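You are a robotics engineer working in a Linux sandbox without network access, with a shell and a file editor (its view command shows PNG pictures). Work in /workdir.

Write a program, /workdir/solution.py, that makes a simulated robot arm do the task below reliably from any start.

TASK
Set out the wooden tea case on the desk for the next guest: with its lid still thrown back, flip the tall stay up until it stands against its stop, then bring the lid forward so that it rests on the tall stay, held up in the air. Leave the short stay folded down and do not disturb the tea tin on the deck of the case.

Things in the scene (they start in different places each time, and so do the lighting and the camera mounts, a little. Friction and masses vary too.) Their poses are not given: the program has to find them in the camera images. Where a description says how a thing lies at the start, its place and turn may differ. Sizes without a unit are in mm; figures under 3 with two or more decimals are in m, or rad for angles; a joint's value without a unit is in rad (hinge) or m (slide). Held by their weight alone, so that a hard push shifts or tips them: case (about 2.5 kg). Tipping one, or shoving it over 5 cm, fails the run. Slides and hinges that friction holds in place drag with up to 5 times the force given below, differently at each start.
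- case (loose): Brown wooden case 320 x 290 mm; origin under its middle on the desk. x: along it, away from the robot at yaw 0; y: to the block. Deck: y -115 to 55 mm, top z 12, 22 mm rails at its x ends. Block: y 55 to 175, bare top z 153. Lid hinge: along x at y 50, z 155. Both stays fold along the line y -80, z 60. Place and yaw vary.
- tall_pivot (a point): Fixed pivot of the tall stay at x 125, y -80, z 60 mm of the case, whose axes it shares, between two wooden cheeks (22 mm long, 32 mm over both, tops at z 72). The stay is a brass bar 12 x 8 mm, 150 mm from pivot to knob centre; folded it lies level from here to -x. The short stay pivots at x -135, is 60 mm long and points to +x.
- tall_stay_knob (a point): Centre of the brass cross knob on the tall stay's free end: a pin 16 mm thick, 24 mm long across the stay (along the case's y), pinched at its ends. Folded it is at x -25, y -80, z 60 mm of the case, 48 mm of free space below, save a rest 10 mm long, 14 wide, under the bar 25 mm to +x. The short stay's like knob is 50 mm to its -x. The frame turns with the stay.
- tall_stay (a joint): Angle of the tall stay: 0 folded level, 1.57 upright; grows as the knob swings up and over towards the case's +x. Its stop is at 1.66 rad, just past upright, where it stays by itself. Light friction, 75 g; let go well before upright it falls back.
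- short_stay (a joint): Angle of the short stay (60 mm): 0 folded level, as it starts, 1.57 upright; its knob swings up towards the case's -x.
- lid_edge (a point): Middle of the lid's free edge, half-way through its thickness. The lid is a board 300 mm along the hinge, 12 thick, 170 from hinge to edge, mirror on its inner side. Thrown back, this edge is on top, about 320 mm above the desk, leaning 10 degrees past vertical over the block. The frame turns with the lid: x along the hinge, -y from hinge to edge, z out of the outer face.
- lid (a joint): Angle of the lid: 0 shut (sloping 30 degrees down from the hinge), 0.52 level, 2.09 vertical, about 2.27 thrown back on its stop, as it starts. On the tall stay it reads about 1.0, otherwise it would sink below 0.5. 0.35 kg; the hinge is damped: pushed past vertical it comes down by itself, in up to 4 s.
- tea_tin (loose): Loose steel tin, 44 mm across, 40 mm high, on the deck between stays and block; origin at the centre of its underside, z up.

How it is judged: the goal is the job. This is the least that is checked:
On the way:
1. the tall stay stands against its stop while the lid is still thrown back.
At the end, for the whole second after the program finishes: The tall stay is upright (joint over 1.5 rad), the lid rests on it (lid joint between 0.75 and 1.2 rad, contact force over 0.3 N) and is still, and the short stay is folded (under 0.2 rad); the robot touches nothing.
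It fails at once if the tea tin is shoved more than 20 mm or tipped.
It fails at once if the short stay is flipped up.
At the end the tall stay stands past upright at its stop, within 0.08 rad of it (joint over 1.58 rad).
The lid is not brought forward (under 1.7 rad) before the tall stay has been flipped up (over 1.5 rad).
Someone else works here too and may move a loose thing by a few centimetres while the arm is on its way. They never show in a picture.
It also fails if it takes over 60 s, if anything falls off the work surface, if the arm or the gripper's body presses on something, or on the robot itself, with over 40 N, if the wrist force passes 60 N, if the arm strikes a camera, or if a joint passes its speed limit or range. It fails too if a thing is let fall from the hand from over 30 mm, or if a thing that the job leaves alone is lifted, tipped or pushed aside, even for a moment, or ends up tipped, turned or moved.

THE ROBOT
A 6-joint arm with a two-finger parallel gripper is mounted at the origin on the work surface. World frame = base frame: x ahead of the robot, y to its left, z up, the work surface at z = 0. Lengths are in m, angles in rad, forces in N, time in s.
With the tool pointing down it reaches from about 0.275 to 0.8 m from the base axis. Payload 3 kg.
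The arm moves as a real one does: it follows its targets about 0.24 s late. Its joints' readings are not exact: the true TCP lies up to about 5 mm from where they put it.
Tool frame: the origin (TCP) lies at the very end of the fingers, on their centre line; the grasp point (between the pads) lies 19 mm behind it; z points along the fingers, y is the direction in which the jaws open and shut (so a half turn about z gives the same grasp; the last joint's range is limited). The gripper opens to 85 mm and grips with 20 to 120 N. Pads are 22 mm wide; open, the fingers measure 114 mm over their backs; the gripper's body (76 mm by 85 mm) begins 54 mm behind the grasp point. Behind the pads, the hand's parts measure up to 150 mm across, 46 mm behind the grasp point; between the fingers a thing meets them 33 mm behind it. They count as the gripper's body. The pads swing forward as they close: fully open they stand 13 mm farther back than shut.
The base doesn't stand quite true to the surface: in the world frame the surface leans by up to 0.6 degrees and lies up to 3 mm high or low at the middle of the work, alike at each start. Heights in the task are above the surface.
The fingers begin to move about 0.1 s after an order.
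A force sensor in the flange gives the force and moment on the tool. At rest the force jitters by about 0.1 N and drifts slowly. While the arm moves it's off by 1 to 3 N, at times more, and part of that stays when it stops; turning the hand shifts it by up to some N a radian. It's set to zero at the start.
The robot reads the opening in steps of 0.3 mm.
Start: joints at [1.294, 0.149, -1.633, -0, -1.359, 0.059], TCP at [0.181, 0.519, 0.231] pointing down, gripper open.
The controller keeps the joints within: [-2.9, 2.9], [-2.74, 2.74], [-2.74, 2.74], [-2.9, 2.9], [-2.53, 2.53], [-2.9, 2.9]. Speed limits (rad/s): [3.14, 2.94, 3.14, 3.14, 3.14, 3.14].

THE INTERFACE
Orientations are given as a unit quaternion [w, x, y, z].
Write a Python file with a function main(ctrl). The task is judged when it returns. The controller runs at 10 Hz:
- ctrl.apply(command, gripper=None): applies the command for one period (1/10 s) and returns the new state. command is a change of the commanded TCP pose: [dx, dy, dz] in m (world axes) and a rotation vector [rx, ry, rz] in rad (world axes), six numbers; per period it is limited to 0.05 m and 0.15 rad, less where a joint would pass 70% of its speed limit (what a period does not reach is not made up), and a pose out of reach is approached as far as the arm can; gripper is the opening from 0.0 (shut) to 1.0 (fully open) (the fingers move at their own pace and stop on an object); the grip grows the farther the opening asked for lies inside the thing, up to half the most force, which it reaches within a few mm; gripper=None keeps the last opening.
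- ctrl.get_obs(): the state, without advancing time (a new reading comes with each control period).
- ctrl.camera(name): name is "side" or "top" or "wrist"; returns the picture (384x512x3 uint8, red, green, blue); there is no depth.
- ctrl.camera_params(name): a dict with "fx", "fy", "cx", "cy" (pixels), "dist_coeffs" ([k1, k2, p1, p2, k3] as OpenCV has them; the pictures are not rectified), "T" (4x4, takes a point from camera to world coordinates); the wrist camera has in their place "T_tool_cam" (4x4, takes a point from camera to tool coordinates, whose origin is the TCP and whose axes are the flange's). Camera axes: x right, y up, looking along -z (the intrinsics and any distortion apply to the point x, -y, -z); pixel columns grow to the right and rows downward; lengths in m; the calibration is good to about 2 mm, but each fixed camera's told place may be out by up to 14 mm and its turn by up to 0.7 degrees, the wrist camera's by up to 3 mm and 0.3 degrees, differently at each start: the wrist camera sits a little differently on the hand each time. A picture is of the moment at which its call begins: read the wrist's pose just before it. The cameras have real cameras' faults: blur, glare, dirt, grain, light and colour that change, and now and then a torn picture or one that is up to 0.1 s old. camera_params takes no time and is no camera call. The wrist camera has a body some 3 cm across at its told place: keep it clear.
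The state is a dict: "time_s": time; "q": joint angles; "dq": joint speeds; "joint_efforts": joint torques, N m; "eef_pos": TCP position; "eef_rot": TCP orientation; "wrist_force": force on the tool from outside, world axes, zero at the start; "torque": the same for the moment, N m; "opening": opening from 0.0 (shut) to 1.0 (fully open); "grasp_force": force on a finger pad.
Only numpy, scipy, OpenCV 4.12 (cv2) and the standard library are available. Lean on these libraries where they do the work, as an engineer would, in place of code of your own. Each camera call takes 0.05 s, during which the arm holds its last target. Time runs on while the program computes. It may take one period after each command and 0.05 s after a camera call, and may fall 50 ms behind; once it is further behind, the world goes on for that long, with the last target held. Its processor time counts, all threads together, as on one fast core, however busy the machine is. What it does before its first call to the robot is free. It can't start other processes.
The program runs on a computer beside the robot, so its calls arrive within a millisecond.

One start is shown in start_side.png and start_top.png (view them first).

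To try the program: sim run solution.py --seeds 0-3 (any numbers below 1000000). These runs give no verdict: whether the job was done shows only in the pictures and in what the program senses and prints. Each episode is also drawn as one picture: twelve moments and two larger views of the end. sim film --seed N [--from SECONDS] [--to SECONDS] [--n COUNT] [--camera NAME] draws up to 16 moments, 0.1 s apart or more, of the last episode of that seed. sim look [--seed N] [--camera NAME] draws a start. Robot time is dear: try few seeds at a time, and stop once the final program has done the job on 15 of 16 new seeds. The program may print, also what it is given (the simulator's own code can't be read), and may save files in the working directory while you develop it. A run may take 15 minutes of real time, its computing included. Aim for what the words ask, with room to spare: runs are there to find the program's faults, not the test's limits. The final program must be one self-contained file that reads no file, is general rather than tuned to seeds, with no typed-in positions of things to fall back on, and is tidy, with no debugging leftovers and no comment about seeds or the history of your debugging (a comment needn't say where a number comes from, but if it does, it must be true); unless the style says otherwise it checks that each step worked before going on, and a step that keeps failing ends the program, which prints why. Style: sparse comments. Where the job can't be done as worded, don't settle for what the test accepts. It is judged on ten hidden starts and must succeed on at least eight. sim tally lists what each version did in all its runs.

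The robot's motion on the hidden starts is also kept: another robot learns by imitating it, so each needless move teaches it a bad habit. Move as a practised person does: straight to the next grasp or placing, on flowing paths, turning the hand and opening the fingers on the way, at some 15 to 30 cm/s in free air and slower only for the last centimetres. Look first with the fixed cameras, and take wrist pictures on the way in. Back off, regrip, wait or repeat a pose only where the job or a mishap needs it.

View /workdir/start_side.png

View /workdir/start_top.png

```bash
cd /workdir; ls -la; sim --help; nproc; python3 -c "import cv2,scipy,numpy;print(cv2.__version__,scipy.__version__,numpy.__version__)"; pip list 2>/dev/null
```

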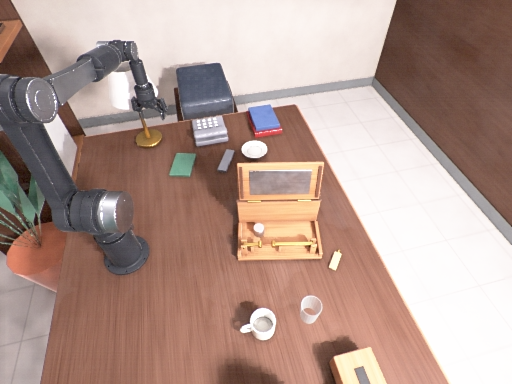

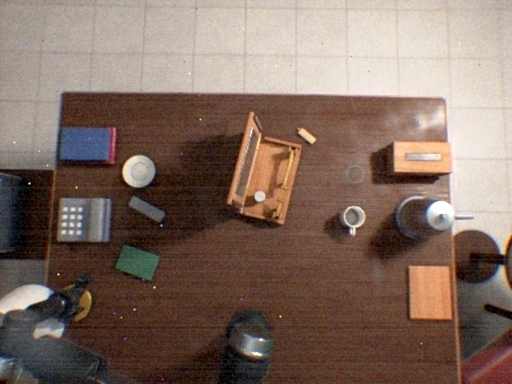

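```text
total 568
drwxr-xr-x  3 agent agent   4096 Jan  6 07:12 .
drwxr-xr-x 23 root  root    4096 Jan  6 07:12 ..
drwxr-xr-x  2 agent agent   4096 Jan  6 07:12 pics
-rw-r--r--  1 agent agent 252454 Jan  1  1970 start_side.png
-rw-r--r--  1 agent agent 314577 Jan  1  1970 start_top.png
usage: sim [-h] {run,look,film,tally} ...

positional arguments:
  {run,look,film,tally}

options:
  -h, --help            show this help message and exit
4
4.12.0 1.16.1 2.3.5
```

```bash
cd /workdir; for c in run look film tally; do sim $c --help; done; ls pics; python3 -c "
import cv2
for n,(x,y) in dict(side=(280,210),top=(265,170)).items():
    im=cv2.imread(f'start_{n}.png')[y-75:y+75,x-75:x+75]
    cv2.imwrite(f'z_{n}.png',cv2.resize(im,None,fx=6,fy=6,interpolation=cv2.INTER_CUBIC))
"
```

View /workdir/z_side.png

View /workdir/z_top.png

```text
usage: sim run [-h] [--seeds SEEDS] [--film] program

positional arguments:
  program

options:
  -h, --help     show this help message and exit
  --seeds SEEDS
  --film
usage: sim look [-h] [--seed SEED] [--camera CAMERA]

options:
  -h, --help       show this help message and exit
  --seed SEED
  --camera CAMERA
usage: sim film [-h] [--seed SEED] [--from START] [--to STOP] [--n N]
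                [--camera CAMERA]

options:
  -h, --help       show this help message and exit
  --seed SEED
  --from START
  --to STOP
  --n N
  --camera CAMERA
usage: sim tally [-h] [program]

positional arguments:
  program

options:
  -h, --help  show this help message and exit
```

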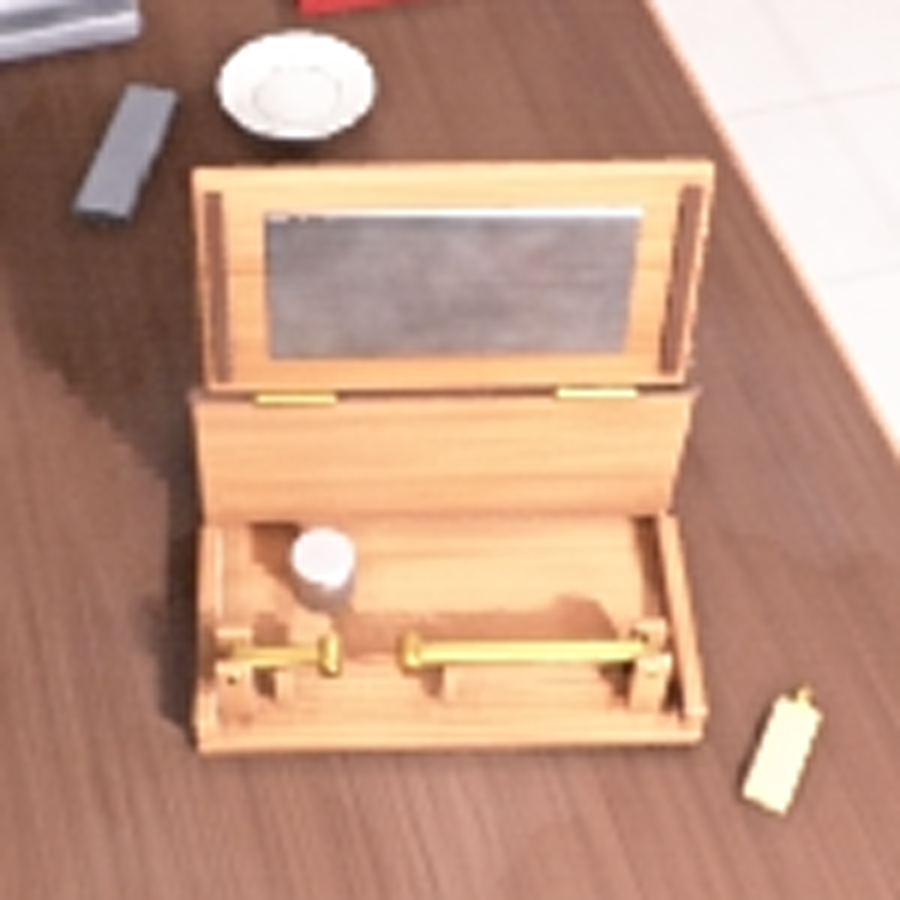

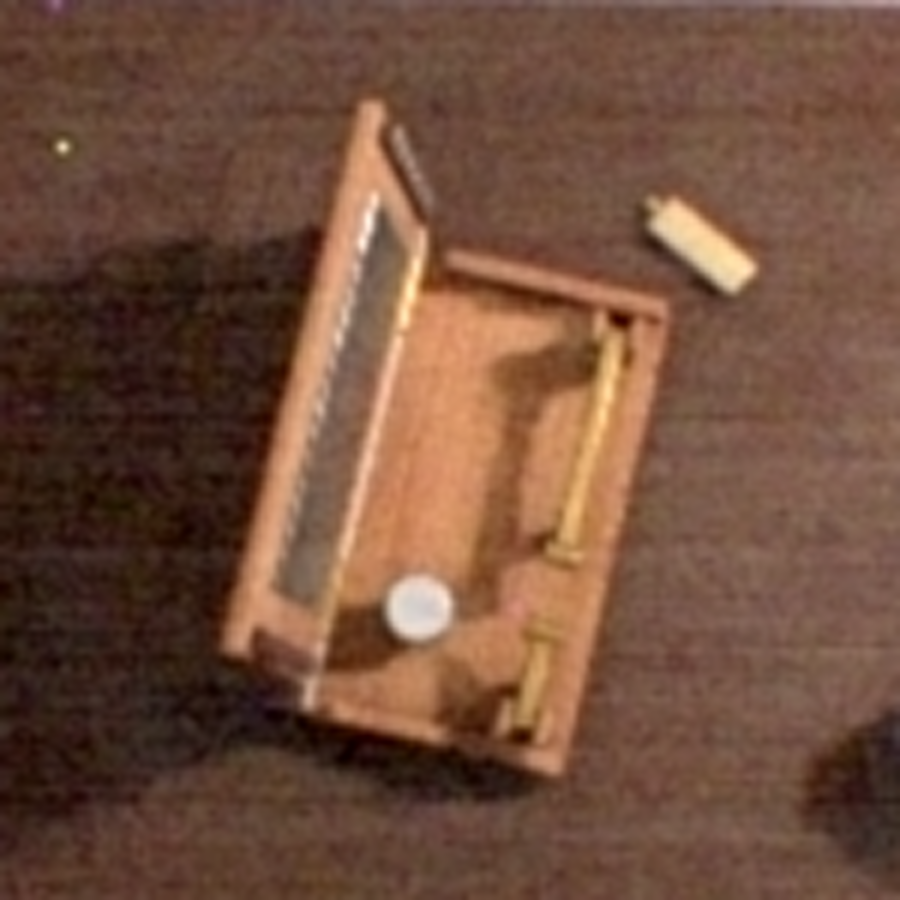

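```bash
cd /workdir; for s in 1 2 3; do sim look --seed $s; done;  sim look --seed 1 --camera wrist; ls -la pics; sim tally
```

```text
picture: /workdir/pics/look_1.png
picture: /workdir/pics/look_2.png
picture: /workdir/pics/look_3.png
picture: /workdir/pics/look_4.png
total 956
drwxr-xr-x 2 agent agent   4096 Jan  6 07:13 .
drwxr-xr-x 3 agent agent   4096 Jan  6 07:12 ..
-rw-r--r-- 1 agent agent 226042 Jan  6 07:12 look_1.png
-rw-r--r-- 1 agent agent 217030 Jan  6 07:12 look_2.png
-rw-r--r-- 1 agent agent 259384 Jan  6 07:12 look_3.png
-rw-r--r-- 1 agent agent 258439 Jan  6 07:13 look_4.png
no runs yet
```

```bash
cd /workdir; for s in 1 2 3 4 5 6 7 8 9 10 11 12; do for c in side top; do f=$(sim look --seed $s --camera $c | awk '{print $2}'); mkdir -p looks; cp $f looks/${c}_$s.png; done; done; python3 -c "
import cv2,numpy as np
for c in ['side','top']:
    ims=[cv2.imread(f'looks/{c}_{s}.png') for s in range(1,13)]
    print(ims[0].shape)
    cv2.imwrite(f'm_{c}.png',np.vstack([np.hstack(ims[i:i+4]) for i in (0,4,8)]))
"
```

View /workdir/m_side.png

View /workdir/m_top.png

View /workdir/pics/look_4.png

```text
(384, 512, 3)
(384, 512, 3)
```

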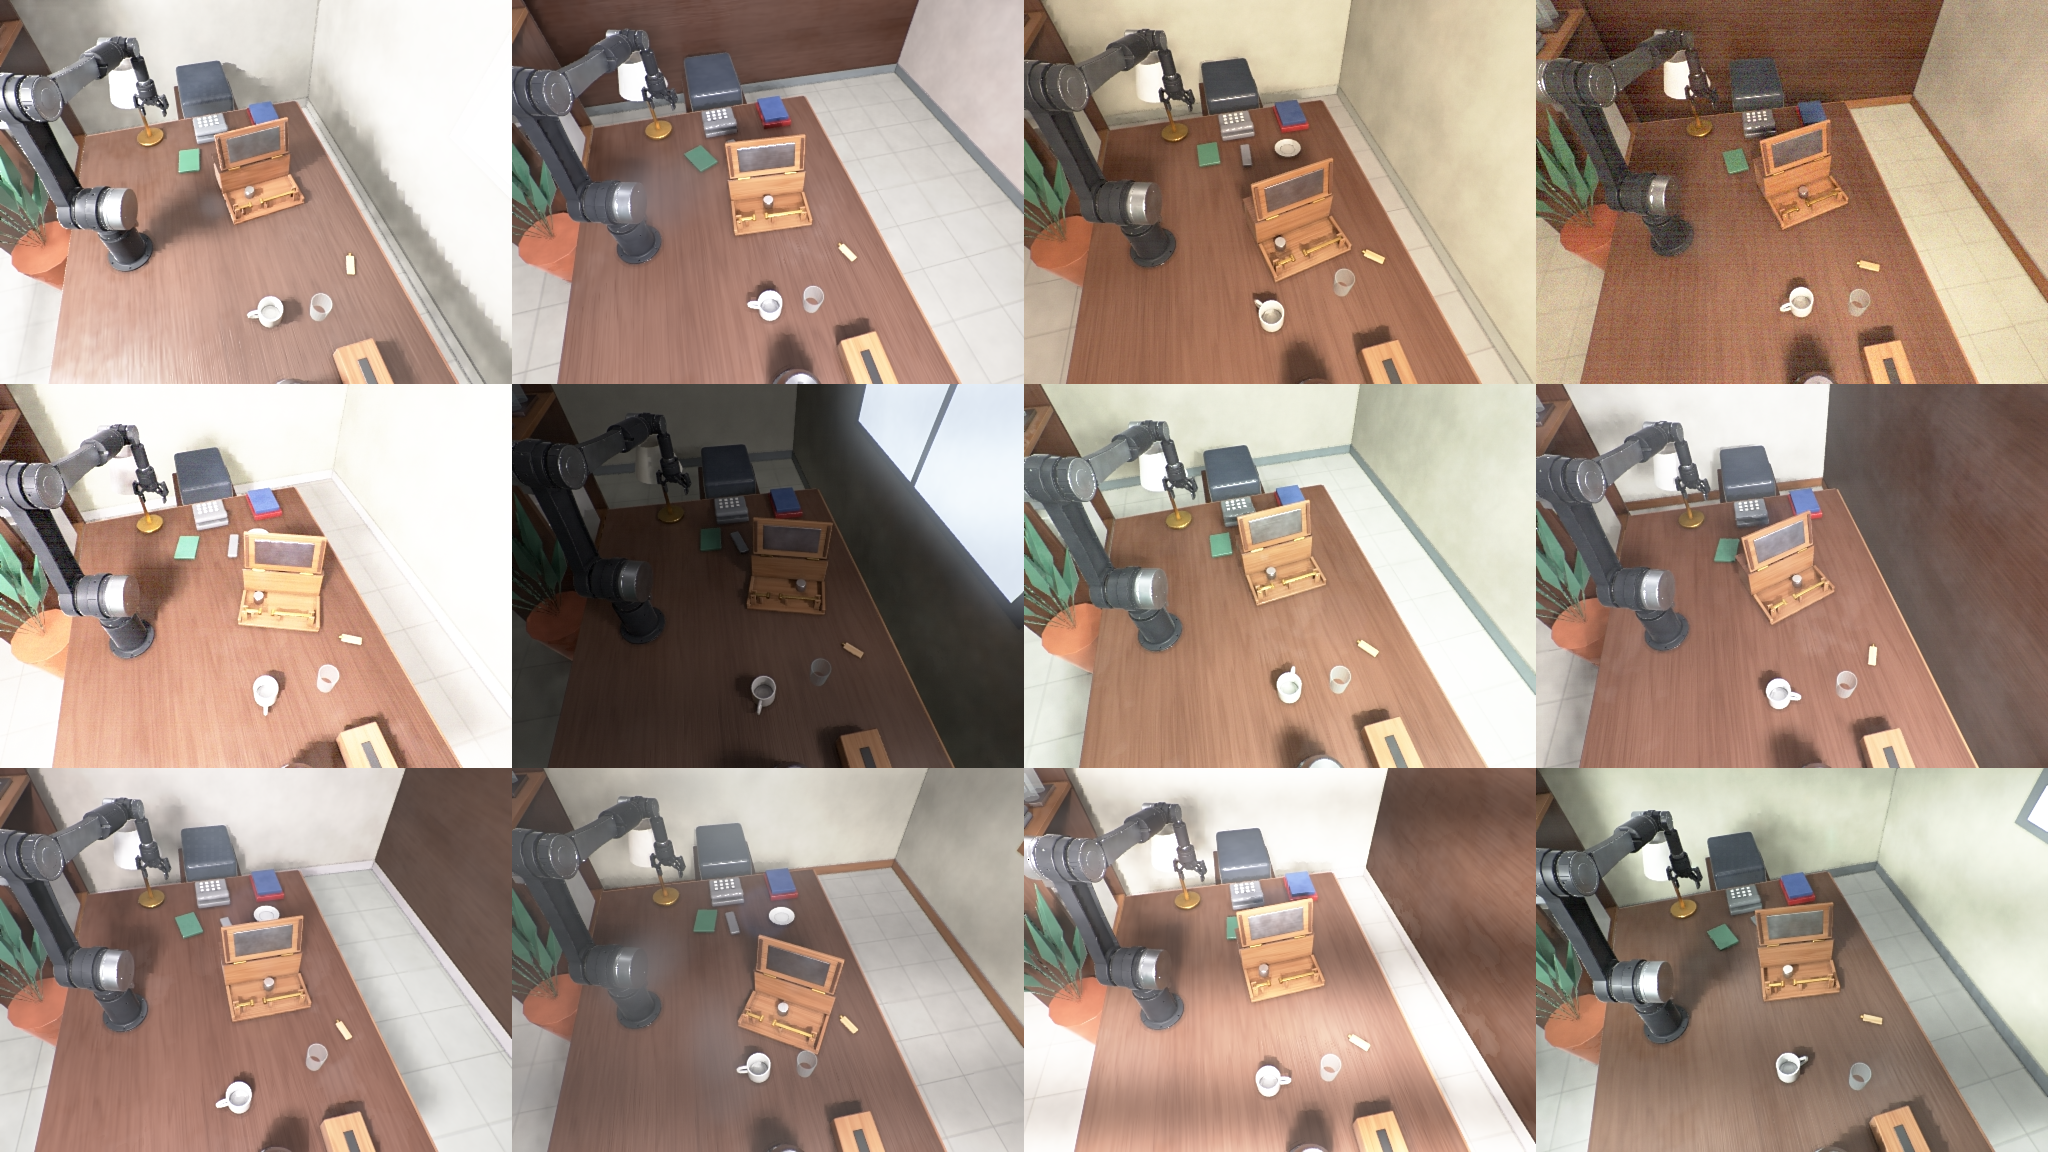

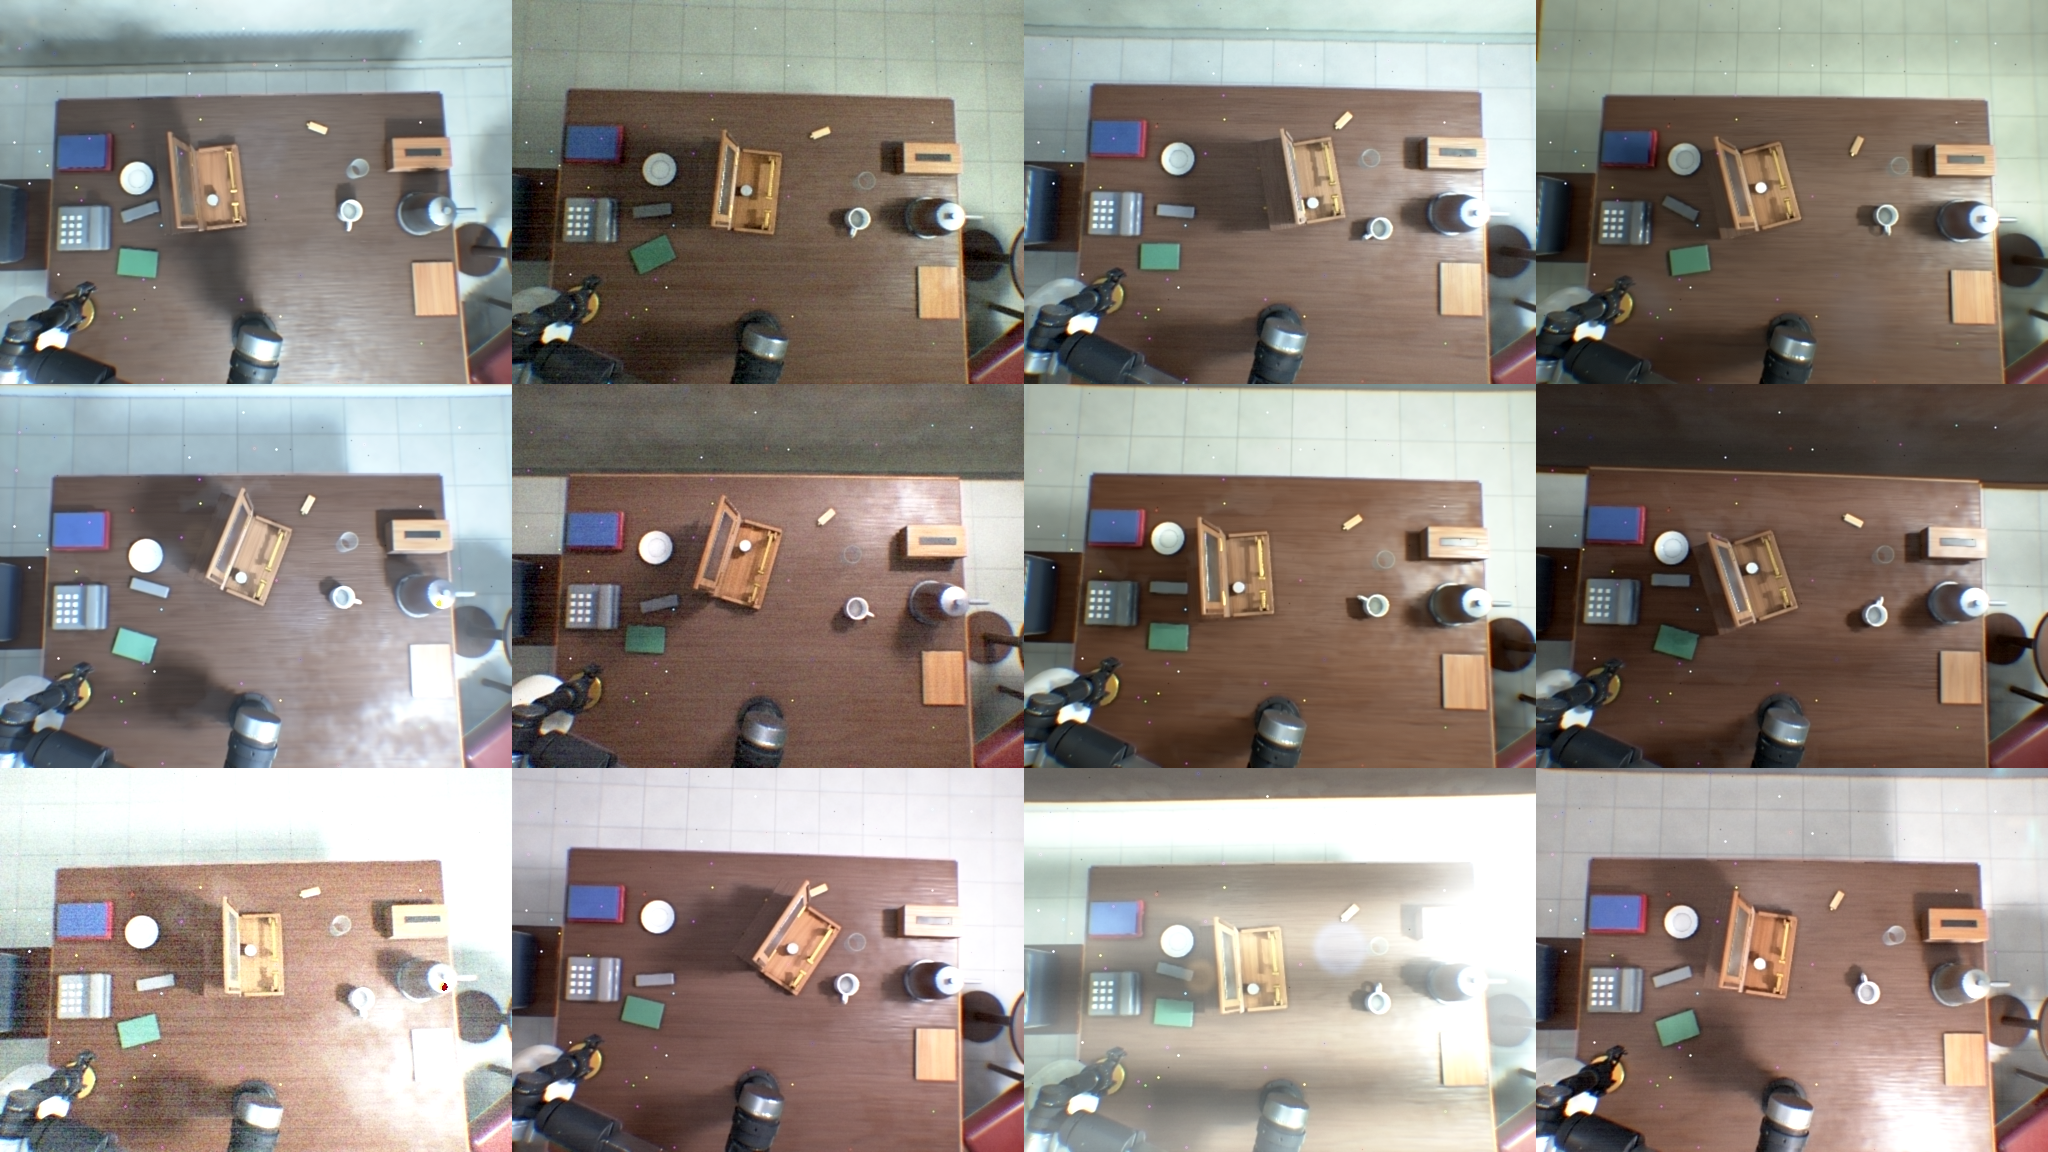

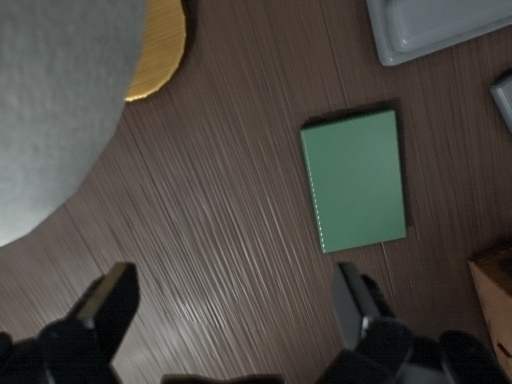

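```bash
cd /workdir; mkdir -p data; cat > probe.py <<'E'
import numpy as np, pickle, time
def main(ctrl):
    np.set_printoptions(precision=4,suppress=True)
    o=ctrl.get_obs(); print(o)
    d={'obs':o}
    for n in ('side','top','wrist'):
        p=ctrl.camera_params(n); print(n,p); d[n]=(p,ctrl.camera(n))
    pickle.dump(d,open('data/p_%d.pkl'%int(time.time()*1000),'wb'))
E
sim run probe.py --seeds 1-2; ls data
```

```text
seed 1: ran (1.45 s)
  peaks (forces smoothed over 0.04 s; joint_speed as a share of its limit): {'wrist_N': 0.02, 'joint_speed': 0.0}
  printed:
    {'time_s': 0.0, 'q': array([ 1.2939,  0.1496, -1.6335,  0.0001, -1.3595,  0.0589]), 'dq': array([-0.0009,  0.0007, -0.0025, -0.0004,  0.004 ,  0.0025]), 'joint_efforts': array([  0.2169, -25.2428,  25.3485,  -0.6799,   0.0089,   0.0131]), 'eef_pos': array([0.1811, 0.5191, 0.2307]), 'eef_rot': array([ 0.0003,  0.8153,  0.579 , -0.0004]), 'wrist_force': array([0., 0., 0.]), 'torque': array([0.0106, 0.007 , 0.004 ]), 'grasp_force': 0.0, 'opening': 1.0002927400468384}
    side {'fx': 313.576, 'fy': 313.208, 'cx': 259.348, 'cy': 194.332, 'dist_coeffs': array([-0.0529,  0.0582,  0.0001,  0.0002, -0.0191]), 'T': array([[ 0.9673,  0.2041, -0.1503,  0.353 ],
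           [-0.2532,  0.7493, -0.6119, -0.7141],
           [-0.0122,  0.63  ,  0.7765,  1.0808],
           [ 0.    ,  0.    ,  0.    ,  1.    ]])}
    top {'fx': 342.1653333333333, 'fy': 342.1653333333333, 'cx': 255.5, 'cy': 191.5, 'dist_coeffs': array([-0.05,  0.06,  0.  ,  0.  ,  0.  ]), 'T': array([[-0.0198,  0.9929, -0.1172,  0.38  ],
           [-0.9998, -0.0201, -0.0019, -0.0002],
           [-0.0042,  0.1172,  0.9931,  1.3491],
           [ 0.    ,  0.    ,  0.    ,  1.    ]])}
    wrist {'fx': 345.29066666666665, 'fy': 346.528, 'cx': 255.5, 'cy': 191.5, 'dist_coeffs': array([-0.0603,  0.06  ,  0.    ,  0.    ,  0.    ]), 'T_tool_cam': array([[-0.0016,  0.9453,  0.3261,  0.0832],
           [ 1.    ,  0.0015,  0.0004,  0.007 ],
           [-0.0001,  0.3261, -0.9453, -0.1422],
           [ 0.    ,  0.    ,  0.    ,  1.    ]])}
seed 2: ran (1.45 s)
  peaks (forces smoothed over 0.04 s; joint_speed as a share of its limit): {'wrist_N': 0.02, 'joint_speed': 0.0}
  printed:
    {'time_s': 0.0, 'q': array([ 1.2939,  0.1496, -1.6335,  0.0001, -1.3595,  0.0589]), 'dq': array([-0.0012, -0.0011,  0.002 ,  0.0008,  0.0026, -0.0023]), 'joint_efforts': array([  0.2139, -25.2552,  25.341 ,  -0.6823,  -0.0054,  -0.0101]), 'eef_pos': array([0.1811, 0.5191, 0.2308]), 'eef_rot': array([ 0.0003,  0.8153,  0.579 , -0.0004]), 'wrist_force': array([0., 0., 0.]), 'torque': array([-0.0002,  0.0015,  0.0012]), 'grasp_force': 0.0, 'opening': 1.0002927400468384}
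    side {'fx': 313.576, 'fy': 313.208, 'cx': 259.348, 'cy': 194.332, 'dist_coeffs': array([-0.0529,  0.0582,  0.0001,  0.0002, -0.0191]), 'T': array([[ 0.9688,  0.1813, -0.1692,  0.3513],
           [-0.2471,  0.7649, -0.5949, -0.7052],
           [ 0.0215,  0.6181,  0.7858,  1.104 ],
           [ 0.    ,  0.    ,  0.    ,  1.    ]])}
    top {'fx': 342.1653333333333, 'fy': 342.1653333333333, 'cx': 255.5, 'cy': 191.5, 'dist_coeffs': array([-0.05,  0.06,  0.  ,  0.  ,  0.  ]), 'T': array([[ 0.013 ,  0.9932, -0.116 ,  0.3983],
           [-0.9995,  0.0163,  0.0268,  0.013 ],
           [ 0.0285,  0.1156,  0.9929,  1.3634],
           [ 0.    ,  0.    ,  0.    ,  1.    ]])}
    wrist {'fx': 345.29066666666665, 'fy': 346.528, 'cx': 255.5, 'cy': 191.5, 'dist_coeffs': array([-0.0603,  0.06  ,  0.    ,  0.    ,  0.    ]), 'T_tool_cam': array([[-0.0016,  0.9453,  0.3261,  0.0832],
           [ 1.    ,  0.0015,  0.0004,  0.007 ],
           [-0.0001,  0.3261, -0.9453, -0.1422],
           [ 0.    ,  0.    ,  0.    ,  1.    ]])}
2 run
p_1799219626226.pkl
p_1799219626247.pkl
```

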